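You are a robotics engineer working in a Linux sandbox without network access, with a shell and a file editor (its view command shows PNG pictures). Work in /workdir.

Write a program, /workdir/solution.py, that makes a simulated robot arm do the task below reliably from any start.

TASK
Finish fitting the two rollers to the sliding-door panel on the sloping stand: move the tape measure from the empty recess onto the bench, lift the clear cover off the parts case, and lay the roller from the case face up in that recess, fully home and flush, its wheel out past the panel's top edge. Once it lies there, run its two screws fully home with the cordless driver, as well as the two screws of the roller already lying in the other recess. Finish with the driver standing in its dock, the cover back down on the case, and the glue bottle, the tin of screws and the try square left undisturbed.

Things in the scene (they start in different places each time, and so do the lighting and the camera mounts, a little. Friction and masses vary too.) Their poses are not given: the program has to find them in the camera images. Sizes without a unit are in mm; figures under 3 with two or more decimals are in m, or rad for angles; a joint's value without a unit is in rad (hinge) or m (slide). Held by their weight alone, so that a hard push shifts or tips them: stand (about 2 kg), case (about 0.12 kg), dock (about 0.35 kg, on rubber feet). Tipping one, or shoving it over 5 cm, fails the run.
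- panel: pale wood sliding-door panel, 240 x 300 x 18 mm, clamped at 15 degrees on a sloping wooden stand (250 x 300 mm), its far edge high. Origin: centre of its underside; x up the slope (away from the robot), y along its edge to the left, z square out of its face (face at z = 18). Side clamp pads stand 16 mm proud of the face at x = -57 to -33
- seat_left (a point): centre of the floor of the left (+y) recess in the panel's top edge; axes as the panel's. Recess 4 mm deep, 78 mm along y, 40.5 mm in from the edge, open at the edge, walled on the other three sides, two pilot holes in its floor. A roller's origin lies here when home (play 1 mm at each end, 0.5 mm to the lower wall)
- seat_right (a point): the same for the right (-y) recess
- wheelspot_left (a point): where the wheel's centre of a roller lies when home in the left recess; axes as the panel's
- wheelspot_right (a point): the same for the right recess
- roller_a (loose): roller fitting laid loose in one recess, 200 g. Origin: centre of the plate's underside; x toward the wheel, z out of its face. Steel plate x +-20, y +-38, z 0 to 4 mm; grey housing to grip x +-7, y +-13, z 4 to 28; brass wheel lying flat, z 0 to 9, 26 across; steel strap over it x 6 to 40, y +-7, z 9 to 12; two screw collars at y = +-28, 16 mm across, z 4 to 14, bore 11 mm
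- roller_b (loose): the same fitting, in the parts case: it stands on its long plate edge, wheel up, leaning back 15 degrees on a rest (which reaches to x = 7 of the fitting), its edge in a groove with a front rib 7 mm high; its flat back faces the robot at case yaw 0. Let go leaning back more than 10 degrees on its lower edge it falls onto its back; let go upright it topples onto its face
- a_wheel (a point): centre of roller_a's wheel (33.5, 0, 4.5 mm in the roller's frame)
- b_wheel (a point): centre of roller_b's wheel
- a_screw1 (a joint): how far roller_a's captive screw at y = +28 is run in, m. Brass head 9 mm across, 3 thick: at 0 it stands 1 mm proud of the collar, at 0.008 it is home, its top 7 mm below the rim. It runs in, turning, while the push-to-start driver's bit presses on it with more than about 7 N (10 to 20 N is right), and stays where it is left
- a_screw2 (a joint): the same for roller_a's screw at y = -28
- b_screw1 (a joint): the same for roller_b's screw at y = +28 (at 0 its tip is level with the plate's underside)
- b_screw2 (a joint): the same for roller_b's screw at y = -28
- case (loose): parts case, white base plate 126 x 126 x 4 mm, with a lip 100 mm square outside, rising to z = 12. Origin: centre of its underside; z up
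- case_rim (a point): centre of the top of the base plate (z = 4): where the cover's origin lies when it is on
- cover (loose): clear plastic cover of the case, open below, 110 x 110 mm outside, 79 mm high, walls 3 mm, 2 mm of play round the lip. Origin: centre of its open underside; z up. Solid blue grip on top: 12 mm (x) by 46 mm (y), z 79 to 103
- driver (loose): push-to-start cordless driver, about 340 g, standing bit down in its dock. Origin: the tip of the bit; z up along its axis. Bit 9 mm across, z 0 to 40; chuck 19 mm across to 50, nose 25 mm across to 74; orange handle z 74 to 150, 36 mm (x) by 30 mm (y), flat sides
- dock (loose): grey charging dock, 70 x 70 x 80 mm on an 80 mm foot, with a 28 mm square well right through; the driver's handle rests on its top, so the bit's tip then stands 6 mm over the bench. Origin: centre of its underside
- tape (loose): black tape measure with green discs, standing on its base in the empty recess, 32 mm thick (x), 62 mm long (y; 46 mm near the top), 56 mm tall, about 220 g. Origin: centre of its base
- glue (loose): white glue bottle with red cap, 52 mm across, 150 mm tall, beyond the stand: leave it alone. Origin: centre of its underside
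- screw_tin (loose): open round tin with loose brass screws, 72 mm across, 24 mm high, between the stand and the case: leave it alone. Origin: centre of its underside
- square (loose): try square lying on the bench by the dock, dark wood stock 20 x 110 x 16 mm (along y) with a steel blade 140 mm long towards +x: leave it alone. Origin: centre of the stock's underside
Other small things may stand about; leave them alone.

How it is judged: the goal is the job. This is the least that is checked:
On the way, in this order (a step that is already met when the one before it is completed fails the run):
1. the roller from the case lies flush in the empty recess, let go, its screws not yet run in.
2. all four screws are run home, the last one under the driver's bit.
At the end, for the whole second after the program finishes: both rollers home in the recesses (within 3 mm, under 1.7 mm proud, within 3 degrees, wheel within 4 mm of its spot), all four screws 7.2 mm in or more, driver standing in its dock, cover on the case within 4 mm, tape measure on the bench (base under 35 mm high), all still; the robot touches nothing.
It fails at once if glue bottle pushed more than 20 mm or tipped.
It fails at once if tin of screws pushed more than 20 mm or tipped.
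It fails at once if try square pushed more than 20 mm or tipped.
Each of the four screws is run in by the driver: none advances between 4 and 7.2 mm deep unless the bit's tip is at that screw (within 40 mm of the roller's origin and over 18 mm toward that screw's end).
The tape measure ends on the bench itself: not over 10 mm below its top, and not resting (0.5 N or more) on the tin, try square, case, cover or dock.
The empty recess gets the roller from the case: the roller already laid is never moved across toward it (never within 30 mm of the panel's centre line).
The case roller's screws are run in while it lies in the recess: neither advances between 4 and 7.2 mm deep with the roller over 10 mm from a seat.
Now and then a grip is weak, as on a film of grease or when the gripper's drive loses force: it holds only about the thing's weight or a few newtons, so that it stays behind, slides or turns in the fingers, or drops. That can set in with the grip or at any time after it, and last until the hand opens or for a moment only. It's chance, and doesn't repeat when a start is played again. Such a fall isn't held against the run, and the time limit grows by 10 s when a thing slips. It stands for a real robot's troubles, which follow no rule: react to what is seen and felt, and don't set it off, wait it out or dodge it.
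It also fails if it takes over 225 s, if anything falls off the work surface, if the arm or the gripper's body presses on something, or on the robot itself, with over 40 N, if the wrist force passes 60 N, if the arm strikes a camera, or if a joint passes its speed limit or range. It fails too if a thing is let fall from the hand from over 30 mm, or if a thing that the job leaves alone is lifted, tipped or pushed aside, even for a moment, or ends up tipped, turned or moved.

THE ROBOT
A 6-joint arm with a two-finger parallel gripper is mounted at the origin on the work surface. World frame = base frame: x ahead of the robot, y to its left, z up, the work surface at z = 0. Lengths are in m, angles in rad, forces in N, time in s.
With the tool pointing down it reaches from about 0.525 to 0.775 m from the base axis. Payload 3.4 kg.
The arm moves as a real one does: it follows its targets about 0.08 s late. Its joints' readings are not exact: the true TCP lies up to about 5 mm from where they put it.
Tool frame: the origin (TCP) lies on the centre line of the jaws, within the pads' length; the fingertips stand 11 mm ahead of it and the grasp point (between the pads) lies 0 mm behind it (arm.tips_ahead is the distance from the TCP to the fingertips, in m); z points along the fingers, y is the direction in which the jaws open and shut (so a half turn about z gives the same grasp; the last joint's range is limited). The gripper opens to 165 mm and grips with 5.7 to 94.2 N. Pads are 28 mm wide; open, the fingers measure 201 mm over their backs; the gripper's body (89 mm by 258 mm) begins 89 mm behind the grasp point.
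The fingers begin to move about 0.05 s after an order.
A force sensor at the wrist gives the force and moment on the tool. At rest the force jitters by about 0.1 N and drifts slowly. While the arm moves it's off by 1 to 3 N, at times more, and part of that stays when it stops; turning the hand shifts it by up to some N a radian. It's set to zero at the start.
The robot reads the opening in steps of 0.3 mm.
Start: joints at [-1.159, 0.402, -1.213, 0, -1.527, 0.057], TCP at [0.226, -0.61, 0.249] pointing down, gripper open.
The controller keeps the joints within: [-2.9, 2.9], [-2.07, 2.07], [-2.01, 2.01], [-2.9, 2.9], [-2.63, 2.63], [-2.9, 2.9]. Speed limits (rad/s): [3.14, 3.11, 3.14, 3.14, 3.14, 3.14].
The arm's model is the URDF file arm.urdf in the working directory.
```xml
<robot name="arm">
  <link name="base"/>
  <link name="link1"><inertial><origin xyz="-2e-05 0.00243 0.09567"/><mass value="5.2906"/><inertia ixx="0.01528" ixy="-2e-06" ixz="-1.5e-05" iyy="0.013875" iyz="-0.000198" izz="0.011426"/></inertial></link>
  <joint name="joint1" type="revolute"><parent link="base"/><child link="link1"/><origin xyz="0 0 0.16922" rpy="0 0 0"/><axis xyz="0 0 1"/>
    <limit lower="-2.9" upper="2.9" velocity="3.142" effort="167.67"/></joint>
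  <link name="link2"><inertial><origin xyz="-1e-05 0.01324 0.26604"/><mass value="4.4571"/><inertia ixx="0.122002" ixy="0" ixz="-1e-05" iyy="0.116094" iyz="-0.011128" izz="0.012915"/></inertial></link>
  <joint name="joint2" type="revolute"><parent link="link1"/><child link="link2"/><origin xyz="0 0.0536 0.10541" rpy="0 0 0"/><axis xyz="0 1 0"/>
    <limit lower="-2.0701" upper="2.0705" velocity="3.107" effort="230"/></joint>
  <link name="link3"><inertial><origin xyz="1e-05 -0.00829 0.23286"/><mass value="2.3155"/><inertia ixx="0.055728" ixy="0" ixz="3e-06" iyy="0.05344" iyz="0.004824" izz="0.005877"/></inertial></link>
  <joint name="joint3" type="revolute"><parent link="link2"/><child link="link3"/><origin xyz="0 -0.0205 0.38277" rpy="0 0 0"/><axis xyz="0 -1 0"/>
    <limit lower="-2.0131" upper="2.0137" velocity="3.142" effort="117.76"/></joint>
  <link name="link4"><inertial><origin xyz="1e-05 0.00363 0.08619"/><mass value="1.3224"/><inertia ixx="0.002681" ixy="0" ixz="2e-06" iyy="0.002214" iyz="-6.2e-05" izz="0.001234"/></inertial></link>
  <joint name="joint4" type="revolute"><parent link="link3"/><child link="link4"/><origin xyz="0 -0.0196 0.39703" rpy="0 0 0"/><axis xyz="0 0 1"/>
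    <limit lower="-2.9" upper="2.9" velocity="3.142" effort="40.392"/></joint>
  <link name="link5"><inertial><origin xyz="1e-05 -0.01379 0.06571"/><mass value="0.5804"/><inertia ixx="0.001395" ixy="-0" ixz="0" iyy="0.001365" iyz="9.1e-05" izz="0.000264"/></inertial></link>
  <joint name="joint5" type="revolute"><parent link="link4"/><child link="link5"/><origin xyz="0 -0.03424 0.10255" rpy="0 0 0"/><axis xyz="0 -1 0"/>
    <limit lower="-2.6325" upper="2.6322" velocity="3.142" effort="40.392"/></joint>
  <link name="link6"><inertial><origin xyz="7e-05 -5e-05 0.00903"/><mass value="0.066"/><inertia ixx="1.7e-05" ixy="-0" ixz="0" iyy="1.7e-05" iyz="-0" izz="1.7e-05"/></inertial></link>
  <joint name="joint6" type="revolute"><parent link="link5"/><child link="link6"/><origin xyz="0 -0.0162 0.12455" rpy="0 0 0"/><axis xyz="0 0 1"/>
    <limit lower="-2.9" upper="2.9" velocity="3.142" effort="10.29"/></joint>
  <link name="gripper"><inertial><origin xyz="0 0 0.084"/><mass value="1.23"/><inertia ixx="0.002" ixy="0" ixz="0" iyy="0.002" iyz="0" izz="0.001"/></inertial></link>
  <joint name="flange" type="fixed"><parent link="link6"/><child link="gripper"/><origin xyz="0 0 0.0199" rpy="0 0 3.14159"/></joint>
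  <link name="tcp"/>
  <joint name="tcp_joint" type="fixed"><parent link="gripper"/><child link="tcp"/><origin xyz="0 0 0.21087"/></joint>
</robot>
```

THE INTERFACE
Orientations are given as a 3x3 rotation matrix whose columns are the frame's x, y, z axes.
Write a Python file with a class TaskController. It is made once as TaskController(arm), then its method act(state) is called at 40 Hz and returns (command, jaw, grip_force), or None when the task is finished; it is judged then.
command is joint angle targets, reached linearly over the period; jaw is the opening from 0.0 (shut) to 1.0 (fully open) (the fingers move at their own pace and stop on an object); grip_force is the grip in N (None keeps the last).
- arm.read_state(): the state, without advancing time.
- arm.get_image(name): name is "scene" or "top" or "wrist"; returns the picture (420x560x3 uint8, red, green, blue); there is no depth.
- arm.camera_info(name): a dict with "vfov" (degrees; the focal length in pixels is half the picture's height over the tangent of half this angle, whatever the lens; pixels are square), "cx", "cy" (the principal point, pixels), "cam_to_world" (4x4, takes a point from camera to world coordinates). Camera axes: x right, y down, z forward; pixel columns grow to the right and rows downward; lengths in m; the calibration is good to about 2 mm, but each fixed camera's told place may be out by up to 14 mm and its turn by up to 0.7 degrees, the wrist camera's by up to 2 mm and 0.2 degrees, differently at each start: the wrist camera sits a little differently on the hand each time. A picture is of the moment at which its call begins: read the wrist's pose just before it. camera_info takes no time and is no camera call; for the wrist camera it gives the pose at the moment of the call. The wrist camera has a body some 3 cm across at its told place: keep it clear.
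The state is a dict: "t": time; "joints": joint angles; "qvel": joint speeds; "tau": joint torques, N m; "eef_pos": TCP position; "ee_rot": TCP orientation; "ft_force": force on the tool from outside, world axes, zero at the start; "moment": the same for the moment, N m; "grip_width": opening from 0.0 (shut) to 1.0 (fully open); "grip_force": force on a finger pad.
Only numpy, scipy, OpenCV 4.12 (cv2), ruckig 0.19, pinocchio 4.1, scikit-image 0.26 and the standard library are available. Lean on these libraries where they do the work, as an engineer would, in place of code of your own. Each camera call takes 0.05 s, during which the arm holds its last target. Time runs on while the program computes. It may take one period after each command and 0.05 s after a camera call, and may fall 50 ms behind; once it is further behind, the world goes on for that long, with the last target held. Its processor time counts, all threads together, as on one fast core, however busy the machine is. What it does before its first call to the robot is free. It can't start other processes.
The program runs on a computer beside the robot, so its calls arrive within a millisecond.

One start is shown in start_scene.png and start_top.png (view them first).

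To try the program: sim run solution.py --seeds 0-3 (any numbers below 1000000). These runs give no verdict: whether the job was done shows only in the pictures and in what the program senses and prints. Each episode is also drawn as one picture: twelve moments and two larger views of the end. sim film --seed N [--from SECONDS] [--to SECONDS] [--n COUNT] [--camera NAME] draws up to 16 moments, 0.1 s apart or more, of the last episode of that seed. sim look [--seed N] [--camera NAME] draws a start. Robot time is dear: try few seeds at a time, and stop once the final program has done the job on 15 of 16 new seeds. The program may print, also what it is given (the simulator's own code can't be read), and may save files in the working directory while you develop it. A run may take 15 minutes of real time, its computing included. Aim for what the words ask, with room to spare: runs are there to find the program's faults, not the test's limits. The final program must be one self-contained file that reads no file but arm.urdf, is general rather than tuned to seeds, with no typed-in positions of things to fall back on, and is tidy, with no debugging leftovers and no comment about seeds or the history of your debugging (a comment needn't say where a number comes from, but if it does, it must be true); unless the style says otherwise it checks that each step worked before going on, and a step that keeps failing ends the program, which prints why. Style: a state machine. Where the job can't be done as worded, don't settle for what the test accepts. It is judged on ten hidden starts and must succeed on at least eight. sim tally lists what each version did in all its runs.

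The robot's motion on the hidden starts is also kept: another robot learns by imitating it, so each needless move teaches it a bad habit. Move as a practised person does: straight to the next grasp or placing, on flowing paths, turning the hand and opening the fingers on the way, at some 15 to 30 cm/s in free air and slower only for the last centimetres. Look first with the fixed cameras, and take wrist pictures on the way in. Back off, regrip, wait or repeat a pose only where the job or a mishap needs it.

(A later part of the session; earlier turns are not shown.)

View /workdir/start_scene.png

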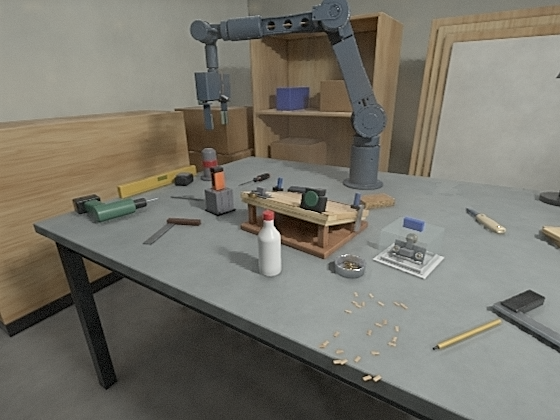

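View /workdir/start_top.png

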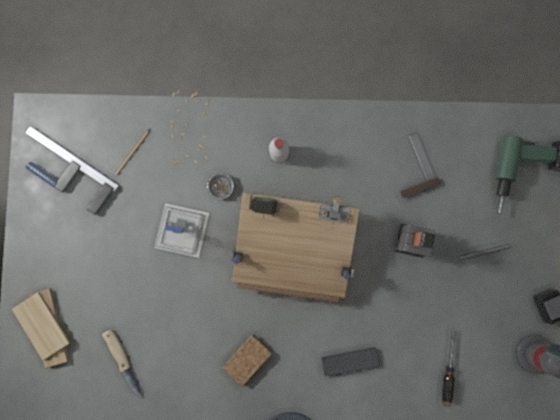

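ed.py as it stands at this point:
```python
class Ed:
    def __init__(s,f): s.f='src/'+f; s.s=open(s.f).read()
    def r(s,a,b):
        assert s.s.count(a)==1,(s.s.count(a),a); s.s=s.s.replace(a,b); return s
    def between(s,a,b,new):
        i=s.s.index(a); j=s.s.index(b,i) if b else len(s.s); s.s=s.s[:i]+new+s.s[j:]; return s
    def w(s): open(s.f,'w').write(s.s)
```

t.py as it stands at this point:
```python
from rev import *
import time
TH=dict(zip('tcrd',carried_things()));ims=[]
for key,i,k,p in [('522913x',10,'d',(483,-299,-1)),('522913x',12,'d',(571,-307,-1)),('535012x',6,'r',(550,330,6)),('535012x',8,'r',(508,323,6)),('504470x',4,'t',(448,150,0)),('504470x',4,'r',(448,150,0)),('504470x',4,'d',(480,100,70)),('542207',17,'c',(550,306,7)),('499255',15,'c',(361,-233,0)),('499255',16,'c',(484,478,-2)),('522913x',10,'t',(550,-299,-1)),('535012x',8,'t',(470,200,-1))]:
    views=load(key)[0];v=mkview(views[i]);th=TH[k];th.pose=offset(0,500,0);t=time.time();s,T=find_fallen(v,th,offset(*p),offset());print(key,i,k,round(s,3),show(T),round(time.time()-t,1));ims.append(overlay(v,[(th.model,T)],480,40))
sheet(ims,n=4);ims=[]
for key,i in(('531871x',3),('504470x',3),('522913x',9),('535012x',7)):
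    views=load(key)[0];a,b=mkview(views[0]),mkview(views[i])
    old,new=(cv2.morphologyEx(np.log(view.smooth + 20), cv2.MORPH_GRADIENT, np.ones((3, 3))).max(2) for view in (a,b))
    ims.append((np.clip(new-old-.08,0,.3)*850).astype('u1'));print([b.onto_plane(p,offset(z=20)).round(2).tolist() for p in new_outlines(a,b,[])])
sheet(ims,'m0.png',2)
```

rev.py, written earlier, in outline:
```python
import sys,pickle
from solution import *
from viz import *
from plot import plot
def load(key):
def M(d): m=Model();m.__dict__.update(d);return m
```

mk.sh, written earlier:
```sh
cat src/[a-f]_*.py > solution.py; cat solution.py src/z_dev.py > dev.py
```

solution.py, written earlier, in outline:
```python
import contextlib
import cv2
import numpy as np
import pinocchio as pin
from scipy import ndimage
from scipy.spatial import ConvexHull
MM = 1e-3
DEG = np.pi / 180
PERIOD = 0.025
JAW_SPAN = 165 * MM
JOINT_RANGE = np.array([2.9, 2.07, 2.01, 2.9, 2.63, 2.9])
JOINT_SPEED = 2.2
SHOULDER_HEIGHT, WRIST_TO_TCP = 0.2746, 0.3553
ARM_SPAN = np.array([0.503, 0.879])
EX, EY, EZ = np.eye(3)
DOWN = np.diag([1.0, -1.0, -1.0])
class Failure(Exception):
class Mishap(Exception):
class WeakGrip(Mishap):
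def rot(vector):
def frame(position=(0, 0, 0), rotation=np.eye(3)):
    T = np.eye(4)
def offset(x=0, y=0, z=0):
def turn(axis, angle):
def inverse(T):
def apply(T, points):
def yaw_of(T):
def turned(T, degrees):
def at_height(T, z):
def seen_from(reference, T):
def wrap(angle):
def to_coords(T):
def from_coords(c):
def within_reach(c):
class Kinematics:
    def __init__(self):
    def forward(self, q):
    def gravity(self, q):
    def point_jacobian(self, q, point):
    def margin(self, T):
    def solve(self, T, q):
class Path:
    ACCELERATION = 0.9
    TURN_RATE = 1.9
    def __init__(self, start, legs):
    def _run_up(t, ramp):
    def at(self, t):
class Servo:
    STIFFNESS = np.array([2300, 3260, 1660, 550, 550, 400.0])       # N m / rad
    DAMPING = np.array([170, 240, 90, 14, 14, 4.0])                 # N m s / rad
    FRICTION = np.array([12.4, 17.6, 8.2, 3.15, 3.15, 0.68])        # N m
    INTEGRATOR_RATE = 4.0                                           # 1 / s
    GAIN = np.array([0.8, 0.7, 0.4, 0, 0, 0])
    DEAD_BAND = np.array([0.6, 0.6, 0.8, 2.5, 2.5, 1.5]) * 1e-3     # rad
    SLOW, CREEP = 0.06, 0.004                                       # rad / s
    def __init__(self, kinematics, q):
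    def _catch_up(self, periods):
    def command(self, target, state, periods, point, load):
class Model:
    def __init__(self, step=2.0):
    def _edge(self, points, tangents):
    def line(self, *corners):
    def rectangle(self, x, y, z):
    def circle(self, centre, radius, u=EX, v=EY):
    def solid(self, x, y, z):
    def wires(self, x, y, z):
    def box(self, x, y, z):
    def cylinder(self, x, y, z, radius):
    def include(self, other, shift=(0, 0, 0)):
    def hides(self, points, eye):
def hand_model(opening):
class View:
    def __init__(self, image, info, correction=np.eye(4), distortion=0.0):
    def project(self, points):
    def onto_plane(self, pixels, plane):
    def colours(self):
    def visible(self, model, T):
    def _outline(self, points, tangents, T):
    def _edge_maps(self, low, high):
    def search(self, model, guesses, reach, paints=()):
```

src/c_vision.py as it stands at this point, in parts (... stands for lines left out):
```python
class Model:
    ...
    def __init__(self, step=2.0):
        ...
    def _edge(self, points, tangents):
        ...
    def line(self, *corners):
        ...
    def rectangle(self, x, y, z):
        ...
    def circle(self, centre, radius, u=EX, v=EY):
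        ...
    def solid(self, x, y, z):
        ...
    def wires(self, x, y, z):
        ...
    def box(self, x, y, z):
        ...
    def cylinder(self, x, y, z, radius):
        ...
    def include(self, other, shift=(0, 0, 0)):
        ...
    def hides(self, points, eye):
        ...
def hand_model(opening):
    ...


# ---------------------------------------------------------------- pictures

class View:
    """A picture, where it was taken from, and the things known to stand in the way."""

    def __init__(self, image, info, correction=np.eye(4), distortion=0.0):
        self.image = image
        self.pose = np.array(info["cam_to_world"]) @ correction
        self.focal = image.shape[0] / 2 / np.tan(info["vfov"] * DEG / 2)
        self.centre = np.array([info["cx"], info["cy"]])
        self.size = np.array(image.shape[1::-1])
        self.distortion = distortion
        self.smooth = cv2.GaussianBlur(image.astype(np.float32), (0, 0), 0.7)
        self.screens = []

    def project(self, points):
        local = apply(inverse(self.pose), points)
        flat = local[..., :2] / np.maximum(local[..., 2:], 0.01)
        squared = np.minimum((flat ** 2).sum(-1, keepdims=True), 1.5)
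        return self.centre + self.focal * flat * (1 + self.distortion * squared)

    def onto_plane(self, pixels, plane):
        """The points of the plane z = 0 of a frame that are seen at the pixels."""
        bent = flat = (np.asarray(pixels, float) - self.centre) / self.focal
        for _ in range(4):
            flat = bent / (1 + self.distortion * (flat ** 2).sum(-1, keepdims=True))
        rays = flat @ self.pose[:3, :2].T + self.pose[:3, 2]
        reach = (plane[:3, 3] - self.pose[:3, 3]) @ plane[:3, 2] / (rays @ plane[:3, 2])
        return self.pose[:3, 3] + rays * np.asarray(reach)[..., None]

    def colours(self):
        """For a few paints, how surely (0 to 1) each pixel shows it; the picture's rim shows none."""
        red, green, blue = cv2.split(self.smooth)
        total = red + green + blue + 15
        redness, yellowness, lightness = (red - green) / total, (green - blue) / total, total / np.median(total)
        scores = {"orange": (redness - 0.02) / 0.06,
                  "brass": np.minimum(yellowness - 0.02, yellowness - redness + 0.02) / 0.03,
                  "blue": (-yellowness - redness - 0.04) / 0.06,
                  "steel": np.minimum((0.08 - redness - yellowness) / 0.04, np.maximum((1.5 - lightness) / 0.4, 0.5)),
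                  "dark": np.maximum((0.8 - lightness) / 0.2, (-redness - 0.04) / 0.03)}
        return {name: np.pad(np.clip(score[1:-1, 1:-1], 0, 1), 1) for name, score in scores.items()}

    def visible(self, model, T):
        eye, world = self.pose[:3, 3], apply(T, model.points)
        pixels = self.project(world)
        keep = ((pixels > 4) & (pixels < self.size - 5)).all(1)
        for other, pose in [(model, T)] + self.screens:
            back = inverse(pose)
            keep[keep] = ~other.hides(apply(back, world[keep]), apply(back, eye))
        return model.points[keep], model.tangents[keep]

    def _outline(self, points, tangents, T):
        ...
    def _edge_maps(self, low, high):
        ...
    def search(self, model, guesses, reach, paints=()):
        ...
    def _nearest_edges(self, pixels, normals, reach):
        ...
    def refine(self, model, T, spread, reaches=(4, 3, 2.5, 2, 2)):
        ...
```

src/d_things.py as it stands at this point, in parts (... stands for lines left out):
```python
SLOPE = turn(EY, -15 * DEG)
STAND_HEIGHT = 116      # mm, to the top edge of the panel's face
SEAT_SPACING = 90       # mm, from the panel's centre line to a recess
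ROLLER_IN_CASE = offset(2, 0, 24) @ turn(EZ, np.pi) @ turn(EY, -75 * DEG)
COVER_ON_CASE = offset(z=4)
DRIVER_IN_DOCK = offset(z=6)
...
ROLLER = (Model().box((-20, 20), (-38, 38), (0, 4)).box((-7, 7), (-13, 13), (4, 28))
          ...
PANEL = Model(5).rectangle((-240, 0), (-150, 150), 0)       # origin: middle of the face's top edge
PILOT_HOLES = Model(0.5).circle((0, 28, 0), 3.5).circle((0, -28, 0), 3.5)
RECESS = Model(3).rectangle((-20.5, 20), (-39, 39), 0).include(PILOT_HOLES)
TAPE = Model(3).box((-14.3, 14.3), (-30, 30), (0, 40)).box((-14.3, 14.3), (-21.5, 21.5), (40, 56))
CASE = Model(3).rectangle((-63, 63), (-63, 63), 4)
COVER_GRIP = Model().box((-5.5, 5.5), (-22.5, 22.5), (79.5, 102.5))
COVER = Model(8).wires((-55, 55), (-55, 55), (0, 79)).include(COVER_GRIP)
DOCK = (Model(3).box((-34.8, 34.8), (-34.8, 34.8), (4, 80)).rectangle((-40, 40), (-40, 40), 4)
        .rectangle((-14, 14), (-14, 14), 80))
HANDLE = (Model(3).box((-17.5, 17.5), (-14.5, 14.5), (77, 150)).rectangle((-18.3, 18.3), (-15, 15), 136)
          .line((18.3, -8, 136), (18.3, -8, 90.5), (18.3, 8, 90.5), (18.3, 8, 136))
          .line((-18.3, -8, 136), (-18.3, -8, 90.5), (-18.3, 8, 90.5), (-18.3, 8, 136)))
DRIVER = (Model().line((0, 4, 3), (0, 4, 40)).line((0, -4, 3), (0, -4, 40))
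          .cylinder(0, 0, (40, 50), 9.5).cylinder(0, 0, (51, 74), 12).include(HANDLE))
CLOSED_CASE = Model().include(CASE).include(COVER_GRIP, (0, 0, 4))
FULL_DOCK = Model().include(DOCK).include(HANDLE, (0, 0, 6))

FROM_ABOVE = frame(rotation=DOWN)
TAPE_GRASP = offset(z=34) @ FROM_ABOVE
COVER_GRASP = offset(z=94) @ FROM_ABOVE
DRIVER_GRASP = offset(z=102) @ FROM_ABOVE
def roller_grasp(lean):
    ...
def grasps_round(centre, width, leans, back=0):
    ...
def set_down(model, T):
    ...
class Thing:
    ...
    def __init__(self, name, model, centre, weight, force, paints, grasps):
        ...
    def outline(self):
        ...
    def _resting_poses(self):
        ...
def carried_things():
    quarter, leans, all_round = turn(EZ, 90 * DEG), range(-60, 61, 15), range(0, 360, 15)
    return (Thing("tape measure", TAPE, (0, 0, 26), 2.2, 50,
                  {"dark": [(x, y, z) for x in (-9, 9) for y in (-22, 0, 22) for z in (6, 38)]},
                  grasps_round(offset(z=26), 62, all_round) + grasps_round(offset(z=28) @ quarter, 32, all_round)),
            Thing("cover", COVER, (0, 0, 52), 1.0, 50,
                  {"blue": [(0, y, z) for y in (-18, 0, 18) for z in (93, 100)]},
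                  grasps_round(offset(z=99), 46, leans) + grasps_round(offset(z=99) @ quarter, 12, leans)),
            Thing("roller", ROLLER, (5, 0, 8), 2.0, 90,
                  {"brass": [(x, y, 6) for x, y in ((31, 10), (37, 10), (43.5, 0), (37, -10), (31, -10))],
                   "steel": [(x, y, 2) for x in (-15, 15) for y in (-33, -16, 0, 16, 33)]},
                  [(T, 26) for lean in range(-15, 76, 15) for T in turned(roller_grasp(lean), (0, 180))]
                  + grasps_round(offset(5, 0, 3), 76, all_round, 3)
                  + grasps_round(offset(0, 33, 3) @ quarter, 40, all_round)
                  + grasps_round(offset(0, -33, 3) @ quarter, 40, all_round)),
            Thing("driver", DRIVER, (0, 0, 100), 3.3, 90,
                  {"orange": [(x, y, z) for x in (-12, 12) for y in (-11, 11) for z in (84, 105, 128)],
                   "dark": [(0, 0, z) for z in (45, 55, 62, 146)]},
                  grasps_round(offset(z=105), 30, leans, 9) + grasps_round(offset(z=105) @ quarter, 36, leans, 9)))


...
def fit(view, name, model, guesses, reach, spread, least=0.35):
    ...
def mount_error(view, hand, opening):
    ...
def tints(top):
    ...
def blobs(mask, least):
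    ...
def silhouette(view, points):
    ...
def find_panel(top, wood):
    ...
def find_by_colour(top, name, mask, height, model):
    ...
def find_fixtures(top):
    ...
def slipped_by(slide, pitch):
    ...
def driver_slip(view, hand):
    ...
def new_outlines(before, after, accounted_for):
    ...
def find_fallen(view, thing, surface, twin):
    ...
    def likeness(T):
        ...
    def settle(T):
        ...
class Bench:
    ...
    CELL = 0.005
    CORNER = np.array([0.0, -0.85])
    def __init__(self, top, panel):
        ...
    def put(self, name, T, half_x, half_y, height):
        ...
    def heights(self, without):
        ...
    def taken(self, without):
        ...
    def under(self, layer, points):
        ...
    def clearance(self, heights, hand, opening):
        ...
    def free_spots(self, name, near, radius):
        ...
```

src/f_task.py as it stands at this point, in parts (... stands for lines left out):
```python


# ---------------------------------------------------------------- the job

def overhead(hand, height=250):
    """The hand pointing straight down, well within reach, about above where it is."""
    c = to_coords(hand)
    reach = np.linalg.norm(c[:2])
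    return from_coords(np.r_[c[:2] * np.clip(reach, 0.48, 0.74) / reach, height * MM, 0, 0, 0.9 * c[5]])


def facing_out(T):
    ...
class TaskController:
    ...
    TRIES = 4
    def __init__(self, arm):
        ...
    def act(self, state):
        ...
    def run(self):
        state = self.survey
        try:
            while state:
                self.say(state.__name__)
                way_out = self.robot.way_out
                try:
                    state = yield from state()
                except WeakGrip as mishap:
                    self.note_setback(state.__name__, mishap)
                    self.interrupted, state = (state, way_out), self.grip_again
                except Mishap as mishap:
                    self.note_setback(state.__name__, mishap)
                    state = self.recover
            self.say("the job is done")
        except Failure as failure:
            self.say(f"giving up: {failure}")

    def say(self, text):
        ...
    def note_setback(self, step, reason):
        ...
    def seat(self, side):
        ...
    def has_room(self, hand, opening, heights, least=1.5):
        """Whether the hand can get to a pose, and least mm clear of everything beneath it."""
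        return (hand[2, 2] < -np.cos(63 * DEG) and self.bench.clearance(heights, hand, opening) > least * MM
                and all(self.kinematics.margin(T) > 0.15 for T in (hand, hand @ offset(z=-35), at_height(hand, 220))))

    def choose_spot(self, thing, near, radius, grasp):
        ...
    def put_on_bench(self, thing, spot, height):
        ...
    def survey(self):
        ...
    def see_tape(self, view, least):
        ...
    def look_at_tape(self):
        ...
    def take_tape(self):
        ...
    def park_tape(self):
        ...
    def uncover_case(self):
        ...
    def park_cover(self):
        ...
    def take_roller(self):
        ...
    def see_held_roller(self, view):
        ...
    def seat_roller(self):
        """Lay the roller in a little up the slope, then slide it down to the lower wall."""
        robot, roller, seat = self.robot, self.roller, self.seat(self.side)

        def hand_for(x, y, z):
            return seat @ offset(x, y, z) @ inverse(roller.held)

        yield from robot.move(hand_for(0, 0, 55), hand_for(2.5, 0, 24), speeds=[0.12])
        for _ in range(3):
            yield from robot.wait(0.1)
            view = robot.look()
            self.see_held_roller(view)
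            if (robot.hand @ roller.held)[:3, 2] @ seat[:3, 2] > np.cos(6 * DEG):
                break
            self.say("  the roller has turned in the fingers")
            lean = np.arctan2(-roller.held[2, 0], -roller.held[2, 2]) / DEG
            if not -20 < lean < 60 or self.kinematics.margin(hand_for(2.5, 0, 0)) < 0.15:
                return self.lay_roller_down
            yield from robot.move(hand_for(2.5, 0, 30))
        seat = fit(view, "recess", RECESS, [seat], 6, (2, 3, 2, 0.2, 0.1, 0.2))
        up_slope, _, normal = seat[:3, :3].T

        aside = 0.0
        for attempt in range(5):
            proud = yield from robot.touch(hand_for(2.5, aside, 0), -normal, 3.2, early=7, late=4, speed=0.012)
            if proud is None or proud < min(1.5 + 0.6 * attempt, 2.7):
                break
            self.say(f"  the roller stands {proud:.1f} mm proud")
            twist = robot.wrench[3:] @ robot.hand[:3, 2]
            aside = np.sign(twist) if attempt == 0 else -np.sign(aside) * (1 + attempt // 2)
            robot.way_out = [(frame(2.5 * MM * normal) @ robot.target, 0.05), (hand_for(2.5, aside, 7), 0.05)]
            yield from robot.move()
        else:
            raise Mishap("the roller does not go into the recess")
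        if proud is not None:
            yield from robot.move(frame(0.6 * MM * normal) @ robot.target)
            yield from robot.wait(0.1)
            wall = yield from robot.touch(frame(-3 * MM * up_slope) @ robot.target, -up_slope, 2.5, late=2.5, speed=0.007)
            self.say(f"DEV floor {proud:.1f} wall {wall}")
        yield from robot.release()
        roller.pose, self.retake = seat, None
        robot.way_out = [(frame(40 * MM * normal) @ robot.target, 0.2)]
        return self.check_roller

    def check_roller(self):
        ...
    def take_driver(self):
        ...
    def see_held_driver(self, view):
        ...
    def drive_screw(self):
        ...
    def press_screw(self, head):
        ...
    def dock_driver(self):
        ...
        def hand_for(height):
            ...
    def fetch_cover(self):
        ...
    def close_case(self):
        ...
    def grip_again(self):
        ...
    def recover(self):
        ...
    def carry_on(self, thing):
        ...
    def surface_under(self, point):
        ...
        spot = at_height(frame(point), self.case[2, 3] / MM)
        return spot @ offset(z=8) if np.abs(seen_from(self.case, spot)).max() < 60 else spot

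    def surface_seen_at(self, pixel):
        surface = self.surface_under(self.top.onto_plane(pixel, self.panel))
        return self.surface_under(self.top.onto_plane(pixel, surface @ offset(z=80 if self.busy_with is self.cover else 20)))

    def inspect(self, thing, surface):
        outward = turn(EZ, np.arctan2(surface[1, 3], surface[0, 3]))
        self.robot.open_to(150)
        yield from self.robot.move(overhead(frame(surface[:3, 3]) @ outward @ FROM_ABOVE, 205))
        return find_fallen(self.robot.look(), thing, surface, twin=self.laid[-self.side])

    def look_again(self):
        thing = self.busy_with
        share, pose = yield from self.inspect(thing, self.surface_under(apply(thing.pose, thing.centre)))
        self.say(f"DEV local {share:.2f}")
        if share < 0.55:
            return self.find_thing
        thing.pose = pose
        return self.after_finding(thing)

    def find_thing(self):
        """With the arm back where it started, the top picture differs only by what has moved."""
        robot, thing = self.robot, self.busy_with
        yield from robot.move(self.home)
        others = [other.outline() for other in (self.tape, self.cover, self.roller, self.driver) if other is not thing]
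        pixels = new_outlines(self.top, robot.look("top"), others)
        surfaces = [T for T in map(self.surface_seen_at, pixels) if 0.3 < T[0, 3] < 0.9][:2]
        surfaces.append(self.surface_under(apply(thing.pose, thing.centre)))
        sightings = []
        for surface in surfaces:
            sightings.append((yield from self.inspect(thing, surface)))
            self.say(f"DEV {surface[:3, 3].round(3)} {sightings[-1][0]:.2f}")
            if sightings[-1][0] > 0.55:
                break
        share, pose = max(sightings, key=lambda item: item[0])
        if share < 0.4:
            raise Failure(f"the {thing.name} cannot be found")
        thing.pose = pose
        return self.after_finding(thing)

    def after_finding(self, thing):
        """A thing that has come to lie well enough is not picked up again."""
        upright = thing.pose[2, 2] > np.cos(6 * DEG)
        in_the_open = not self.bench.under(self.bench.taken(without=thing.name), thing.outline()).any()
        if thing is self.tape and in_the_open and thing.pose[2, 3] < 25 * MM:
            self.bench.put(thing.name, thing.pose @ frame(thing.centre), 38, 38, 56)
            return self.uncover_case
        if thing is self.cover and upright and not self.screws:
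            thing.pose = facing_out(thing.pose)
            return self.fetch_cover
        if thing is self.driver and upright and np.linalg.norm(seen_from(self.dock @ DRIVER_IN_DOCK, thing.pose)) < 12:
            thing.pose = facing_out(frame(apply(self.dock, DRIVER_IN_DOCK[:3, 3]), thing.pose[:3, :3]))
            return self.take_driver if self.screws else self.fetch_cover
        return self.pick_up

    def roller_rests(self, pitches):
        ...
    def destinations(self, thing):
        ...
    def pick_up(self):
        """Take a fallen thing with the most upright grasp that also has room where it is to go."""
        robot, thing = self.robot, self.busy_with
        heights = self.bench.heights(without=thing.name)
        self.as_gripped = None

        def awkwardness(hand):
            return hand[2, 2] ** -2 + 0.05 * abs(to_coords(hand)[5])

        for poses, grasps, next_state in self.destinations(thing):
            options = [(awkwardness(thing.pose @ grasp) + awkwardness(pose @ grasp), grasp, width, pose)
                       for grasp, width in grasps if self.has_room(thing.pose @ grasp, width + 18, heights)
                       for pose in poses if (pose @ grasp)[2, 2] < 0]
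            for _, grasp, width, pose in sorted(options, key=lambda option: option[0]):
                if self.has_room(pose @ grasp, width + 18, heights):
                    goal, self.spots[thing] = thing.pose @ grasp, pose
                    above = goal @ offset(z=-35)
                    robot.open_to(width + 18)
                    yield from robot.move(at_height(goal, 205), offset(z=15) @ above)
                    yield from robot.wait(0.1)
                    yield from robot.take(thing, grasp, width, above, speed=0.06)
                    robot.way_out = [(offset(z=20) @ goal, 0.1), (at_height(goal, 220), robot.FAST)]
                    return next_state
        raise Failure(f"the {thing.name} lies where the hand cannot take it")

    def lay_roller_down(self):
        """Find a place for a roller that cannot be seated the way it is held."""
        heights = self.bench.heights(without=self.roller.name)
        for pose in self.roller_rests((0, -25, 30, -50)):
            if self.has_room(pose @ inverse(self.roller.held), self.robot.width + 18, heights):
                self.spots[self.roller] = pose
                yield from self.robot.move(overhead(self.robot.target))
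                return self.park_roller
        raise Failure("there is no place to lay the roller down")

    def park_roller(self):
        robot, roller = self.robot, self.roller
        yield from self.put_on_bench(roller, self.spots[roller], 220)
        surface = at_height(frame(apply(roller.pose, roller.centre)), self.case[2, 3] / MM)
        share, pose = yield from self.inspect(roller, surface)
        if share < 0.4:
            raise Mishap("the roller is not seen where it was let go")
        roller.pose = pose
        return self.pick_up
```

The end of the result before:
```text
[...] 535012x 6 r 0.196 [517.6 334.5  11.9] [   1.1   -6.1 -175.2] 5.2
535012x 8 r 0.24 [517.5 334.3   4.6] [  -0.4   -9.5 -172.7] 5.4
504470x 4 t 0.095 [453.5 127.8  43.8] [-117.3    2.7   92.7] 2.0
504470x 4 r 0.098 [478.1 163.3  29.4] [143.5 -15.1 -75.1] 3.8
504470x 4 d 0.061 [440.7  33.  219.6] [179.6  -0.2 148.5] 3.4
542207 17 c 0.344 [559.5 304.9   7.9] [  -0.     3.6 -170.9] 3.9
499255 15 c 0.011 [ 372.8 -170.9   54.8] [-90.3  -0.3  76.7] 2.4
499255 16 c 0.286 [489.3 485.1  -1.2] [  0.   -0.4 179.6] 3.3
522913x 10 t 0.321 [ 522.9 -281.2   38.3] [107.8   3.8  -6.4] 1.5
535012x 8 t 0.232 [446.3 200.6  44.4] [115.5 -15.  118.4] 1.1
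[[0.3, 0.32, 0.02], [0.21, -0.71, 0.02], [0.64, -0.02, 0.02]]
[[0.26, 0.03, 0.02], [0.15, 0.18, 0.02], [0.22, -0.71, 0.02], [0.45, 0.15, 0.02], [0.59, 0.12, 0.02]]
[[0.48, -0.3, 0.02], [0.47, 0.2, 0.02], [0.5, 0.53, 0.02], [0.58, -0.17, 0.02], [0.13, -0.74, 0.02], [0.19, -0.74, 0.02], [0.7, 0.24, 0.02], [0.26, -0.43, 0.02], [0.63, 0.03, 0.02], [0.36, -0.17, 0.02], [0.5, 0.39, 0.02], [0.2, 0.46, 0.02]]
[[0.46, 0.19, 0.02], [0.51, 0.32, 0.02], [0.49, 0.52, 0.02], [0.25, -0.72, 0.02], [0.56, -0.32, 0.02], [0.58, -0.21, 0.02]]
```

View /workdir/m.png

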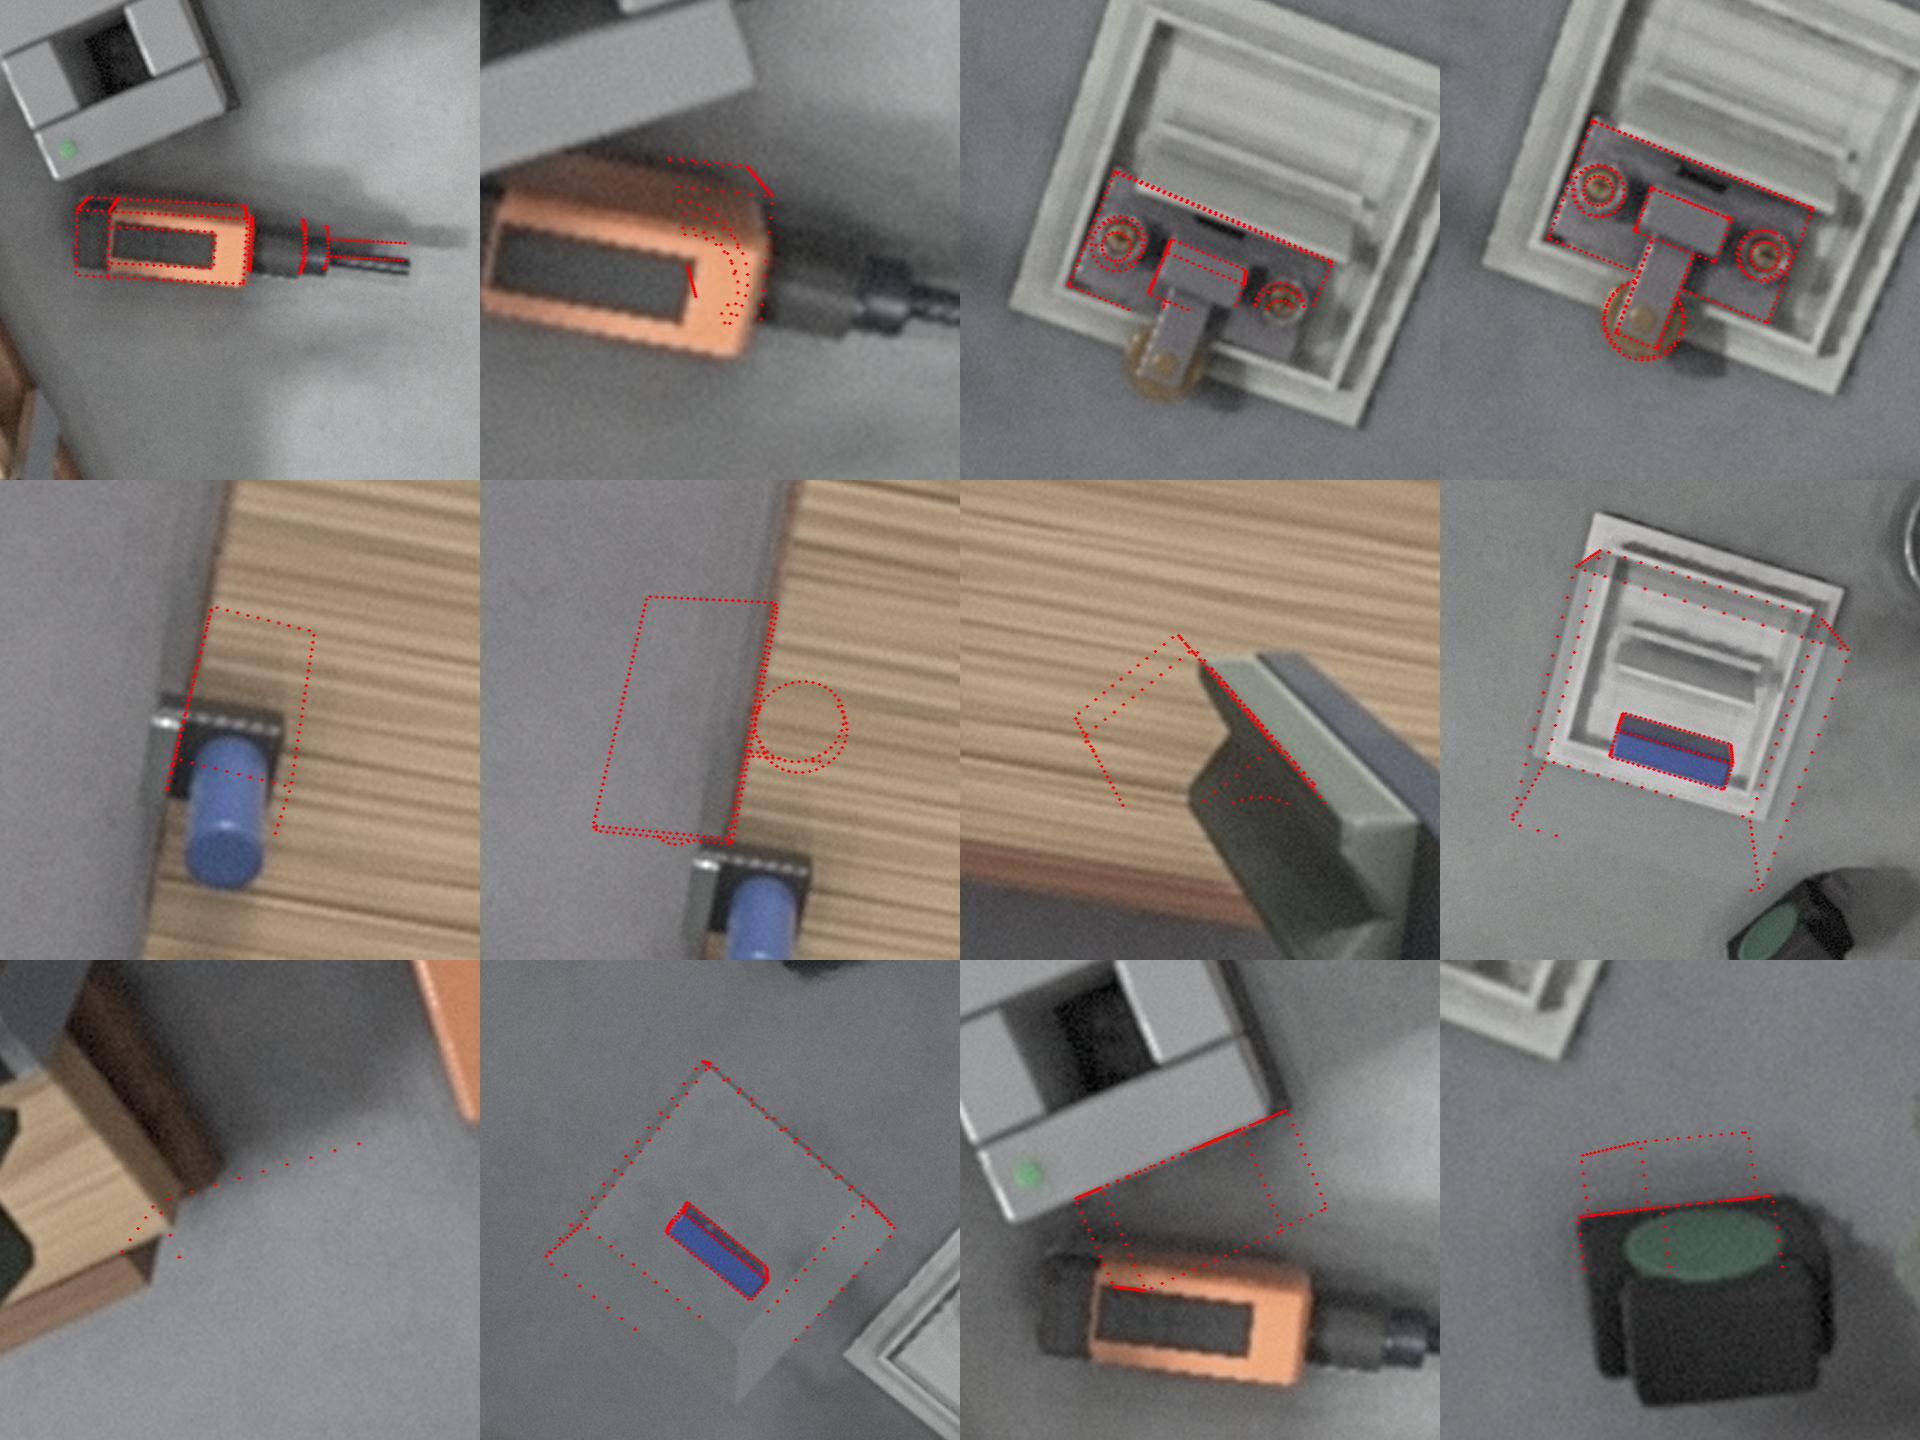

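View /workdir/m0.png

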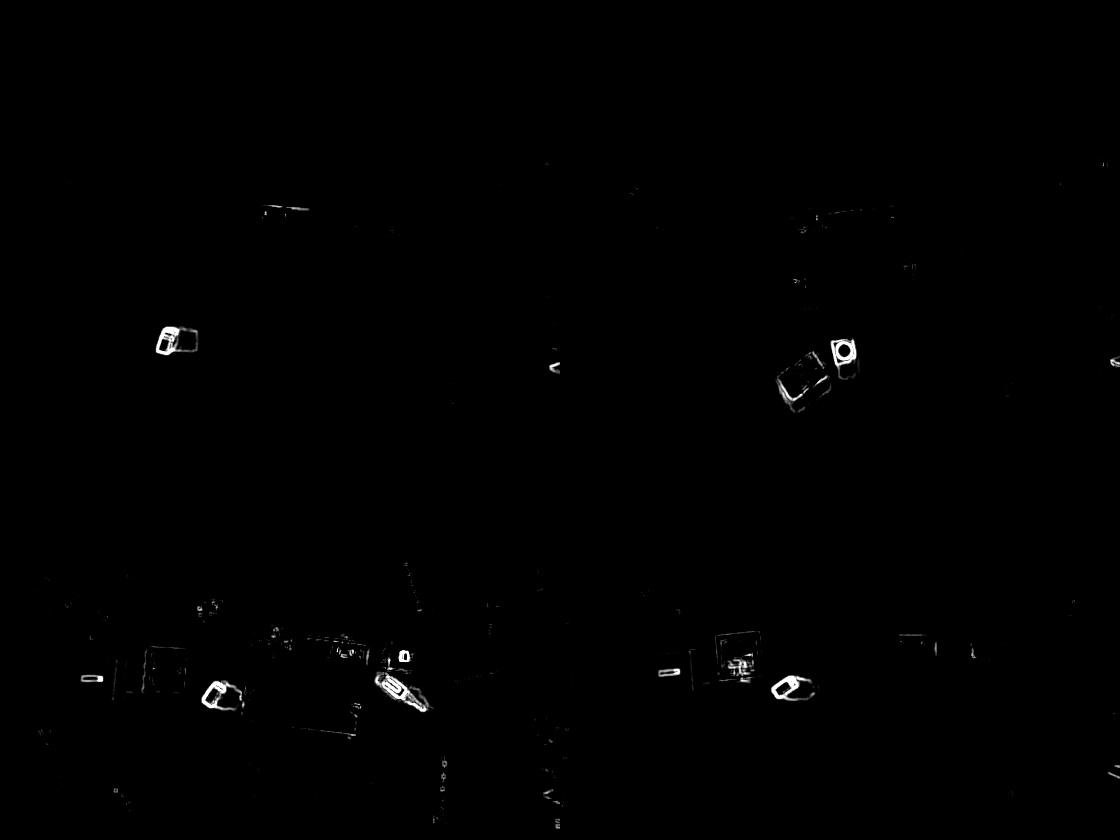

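```bash
cd /workdir; python3 - <<'E'
from ed import Ed
e=Ed('c_vision.py')
e.r("        return model.points[keep], model.tangents[keep]\n",'''        # Edges that coincide in the picture count once.
        keep = np.flatnonzero(keep)[np.unique(pixels[keep] // 2 @ [1, 1000], return_index=True)[1]]
        return model.points[keep], model.tangents[keep]
''').r("(0.8 - lightness) / 0.2","(0.72 - lightness) / 0.2")
e.r(", correction=np.eye(4), distortion=0.0)",", correction)").r("        self.distortion = distortion\n","")
e.between("        flat = local[..., :2]","\n    def onto_plane","        return self.centre + self.focal * local[..., :2] / np.maximum(local[..., 2:], 0.01)\n")
e.between("        bent = flat","        rays = flat","        flat = (np.asarray(pixels, float) - self.centre) / self.focal\n").w()
e=Ed('d_things.py')
e.r("line((0, -4, 3), (0, -4, 40))\n","line((0, -4, 3), (0, -4, 40))\n          .line((4, 0, 3), (4, 0, 40)).line((-4, 0, 3), (-4, 0, 40))\n")
e.r("[(T, 26) for lean in range(-15, 76, 15) for T in turned(roller_grasp(lean), (0, 180))]","[(roller_grasp(lean), 26) for lean in range(-15, 61, 15)]").w()
e=Ed('f_task.py')
e.between("        yield from robot.move(hand_for(0, 0, 55)","        seat = fit(view, \"recess\"",'''        def lean():
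            return np.arctan2(-roller.held[2, 0], -roller.held[2, 2]) / DEG

        robot.way_out.append((hand_for(0, 0, 55), robot.FAST))
        for _ in range(3):
            holes_in_sight = min(2.5, 24 * np.tan((lean() + 15) * DEG) - 28)
            yield from robot.move(hand_for(holes_in_sight, 0, 24), speeds=[0.12])
            yield from robot.wait(0.1)
            view = robot.look()
            self.see_held_roller(view)
            if (robot.hand @ roller.held)[:3, 2] @ seat[:3, 2] > np.cos(6 * DEG):
                break
            self.say("  the roller has turned in the fingers")
            robot.way_out = [(offset(z=20) @ robot.target, 0.12)]
            if not -20 < lean() < 60 or self.kinematics.margin(hand_for(2.5, 0, 0)) < 0.18:
                return self.lay_roller_down
''')
e.r("way_out = self.robot.way_out\n","way_out = list(self.robot.way_out)\n")
e.between("    def inspect","    def look_again",'''    def inspect(self, thing, surface):
        """Look down at a place, slanting inward if it is too near the base to get above."""
        outward = turn(EZ, np.arctan2(surface[1, 3], surface[0, 3]))
        slant = np.clip(2.5 * (0.46 - np.linalg.norm(surface[:2, 3])), 0, 0.5)
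        self.robot.open_to(150)
        yield from self.robot.move(overhead(frame(surface[:3, 3]) @ outward @ FROM_ABOVE, 205) @ turn(EY, -slant))
        return find_fallen(self.robot.look(), thing, surface, twin=self.laid[-self.side])

''')
e.r('''        share, pose = yield from self.inspect(thing, self.surface_under(apply(thing.pose, thing.centre)))
        self.say(f"DEV local {share:.2f}")
        if share < 0.55:''','''        likeness, pose = yield from self.inspect(thing, self.surface_under(apply(thing.pose, thing.centre)))
        self.say(f"DEV local {likeness:.2f}")
        if likeness < SURE:''')
e.r("0.3 < T[0, 3] < 0.9][:2]","0.15 < T[0, 3] < 0.9 and abs(T[1, 3]) < 0.65][:2]").r("[0] > 0.55","[0] > SURE")
e.r("share, pose = max(sightings","likeness, pose = max(sightings").r("if share < 0.4:\n            raise Failure","if likeness < LIKELY:\n            raise Failure")
e.r("share, pose = yield from self.inspect(roller, surface)\n        if share < 0.4:","likeness, pose = yield from self.inspect(roller, surface)\n        if likeness < LIKELY:")
e.r("def overhead(","LIKELY, SURE = 0.08, 0.14       # likeness of a thing that has been searched for\n\n\ndef overhead(")
e.between("        in_the_open =","            self.bench.put(thing.name",'''        in_the_open = not self.bench.under(self.bench.taken(without=thing.name), thing.outline()).any()
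        out_of_reach = np.linalg.norm(thing.pose[:2, 3]) < 0.38
        if thing is self.tape and (in_the_open or out_of_reach) and thing.pose[2, 3] < 35 * MM:
''')
e.between("                    goal, self.spots[thing] =","        raise Failure(f\"the {thing.name} lies",'''                    self.spots[thing] = pose
                    yield from self.take_fallen(thing, grasp, width)
                    return next_state
''').r('''has room where it is to go."""
        robot, thing = self.robot, self.busy_with''','''has room where it is to go."""
        thing = self.busy_with''')
e.r("    def lay_roller_down",'''    def take_fallen(self, thing, grasp, width):
        robot = self.robot
        hover = offset(z=25) @ thing.pose @ grasp @ offset(z=-30)
        robot.open_to(width + 60)
        yield from robot.move(at_height(hover, max(200, hover[2, 3] / MM)), hover)
        with contextlib.suppress(Mishap):       # the hand may hide it
            thing.pose = fit(robot.look(), thing.name, thing.model, [thing.pose], 6, (2, 2, 2, 3, 3, 3), least=0.5)
        robot.open_to(width + 18)
        yield from robot.wait(0.15)
        goal = thing.pose @ grasp
        yield from robot.take(thing, grasp, width, goal @ offset(z=-30), speed=0.05)
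        robot.way_out = [(offset(z=20) @ goal, 0.1), (at_height(goal, 230), robot.FAST)]

    def lay_roller_down''').r("(hand, hand @ offset(z=-35), at_height(hand, 220))","(hand, offset(z=25) @ hand @ offset(z=-30))").w()
E
sh mk.sh; python3 t.py; cat > refit.py <<'E'
from rev import *
import solution,collections
R=collections.defaultdict(list)
for key in '507167 518578 542207 499255 540400 524055 546037'.split():
    views,fits,tr,msgs=load(key)
    for i,name,m,G,(q,T),scr in fits:
        if name in('DRIVER','COVER','other') or i==0: continue
        v=mkview(views[i]);v.screens=[(M(a),b) for a,b in scr];R[name].append(round(v.refine(M(m),T,(1,1,0,0,0,.5))[0],2))
for k in R: print(k,sorted(R[k])[:4],np.median(R[k]))
E
python3 refit.py
```

View /workdir/m.png

```text
522913x 10 d 0.158 [ 432.1 -379.6   19.8] [-75.5 -88.2 -47.6] 3.0
522913x 12 d 0.035 [ 497.9 -326.5   -1.9] [ 0.1 13.8 50.8] 2.7
535012x 6 r 0.178 [522.1 336.2  32.6] [-179.2    7.2 -173.3] 3.1
535012x 8 r 0.202 [518.8 336.2  16.1] [  -3.5  -13.5 -172.4] 3.4
504470x 4 t 0.059 [398.3 125.8  32.1] [-100.6   -3.3  -89. ] 1.3
504470x 4 r 0.089 [475.5 162.4  28. ] [149.1 -25.8 -70. ] 3.4
504470x 4 d 0.038 [437.2 -43.4  88.4] [  91.9   75.4 -176.7] 4.2
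542207 17 c 0.326 [559.5 305.    8. ] [ 0.  -3.6  9.2] 2.8
499255 15 c 0.011 [ 372.8 -170.9   54.8] [-90.3  -0.3  76.7] 1.7
499255 16 c 0.274 [488.4 485.1  -1.3] [  0.   -1.  179.7] 2.8
522913x 10 t 0.179 [ 570.8 -313.     0.5] [  3.   -2.3 172.4] 1.6
535012x 8 t 0.161 [460.9 201.2   2.5] [  0.9 -10.3  35.5] 1.4
[[0.3, 0.32, 0.02], [0.21, -0.71, 0.02], [0.64, -0.02, 0.02]]
[[0.26, 0.03, 0.02], [0.15, 0.18, 0.02], [0.22, -0.71, 0.02], [0.45, 0.15, 0.02], [0.59, 0.12, 0.02]]
[[0.48, -0.3, 0.02], [0.47, 0.2, 0.02], [0.5, 0.53, 0.02], [0.58, -0.17, 0.02], [0.13, -0.74, 0.02], [0.19, -0.74, 0.02], [0.7, 0.24, 0.02], [0.26, -0.43, 0.02], [0.63, 0.03, 0.02], [0.36, -0.17, 0.02], [0.5, 0.39, 0.02], [0.2, 0.46, 0.02]]
[[0.46, 0.19, 0.02], [0.51, 0.32, 0.02], [0.49, 0.52, 0.02], [0.25, -0.72, 0.02], [0.56, -0.32, 0.02], [0.58, -0.21, 0.02]]
ROLLER [0.61, 0.62, 0.63, 0.63] 0.72
TAPE [0.52, 0.55, 0.56, 0.59] 0.59
CLOSED_CASE [0.83, 0.84, 0.85, 0.86] 0.86
CASE [0.69, 0.72, 0.74, 0.77] 1.0
COVER_GRIP [0.55, 0.6, 0.69, 0.7] 0.75
RECESS [0.69, 0.71, 0.76, 0.79] 0.79
PANEL [0.75, 0.75, 0.78, 0.83] 0.83
DOCK [0.54, 0.64, 0.65, 0.68] 0.79
HANDLE [0.59, 0.61, 0.62, 0.64] 0.645
```

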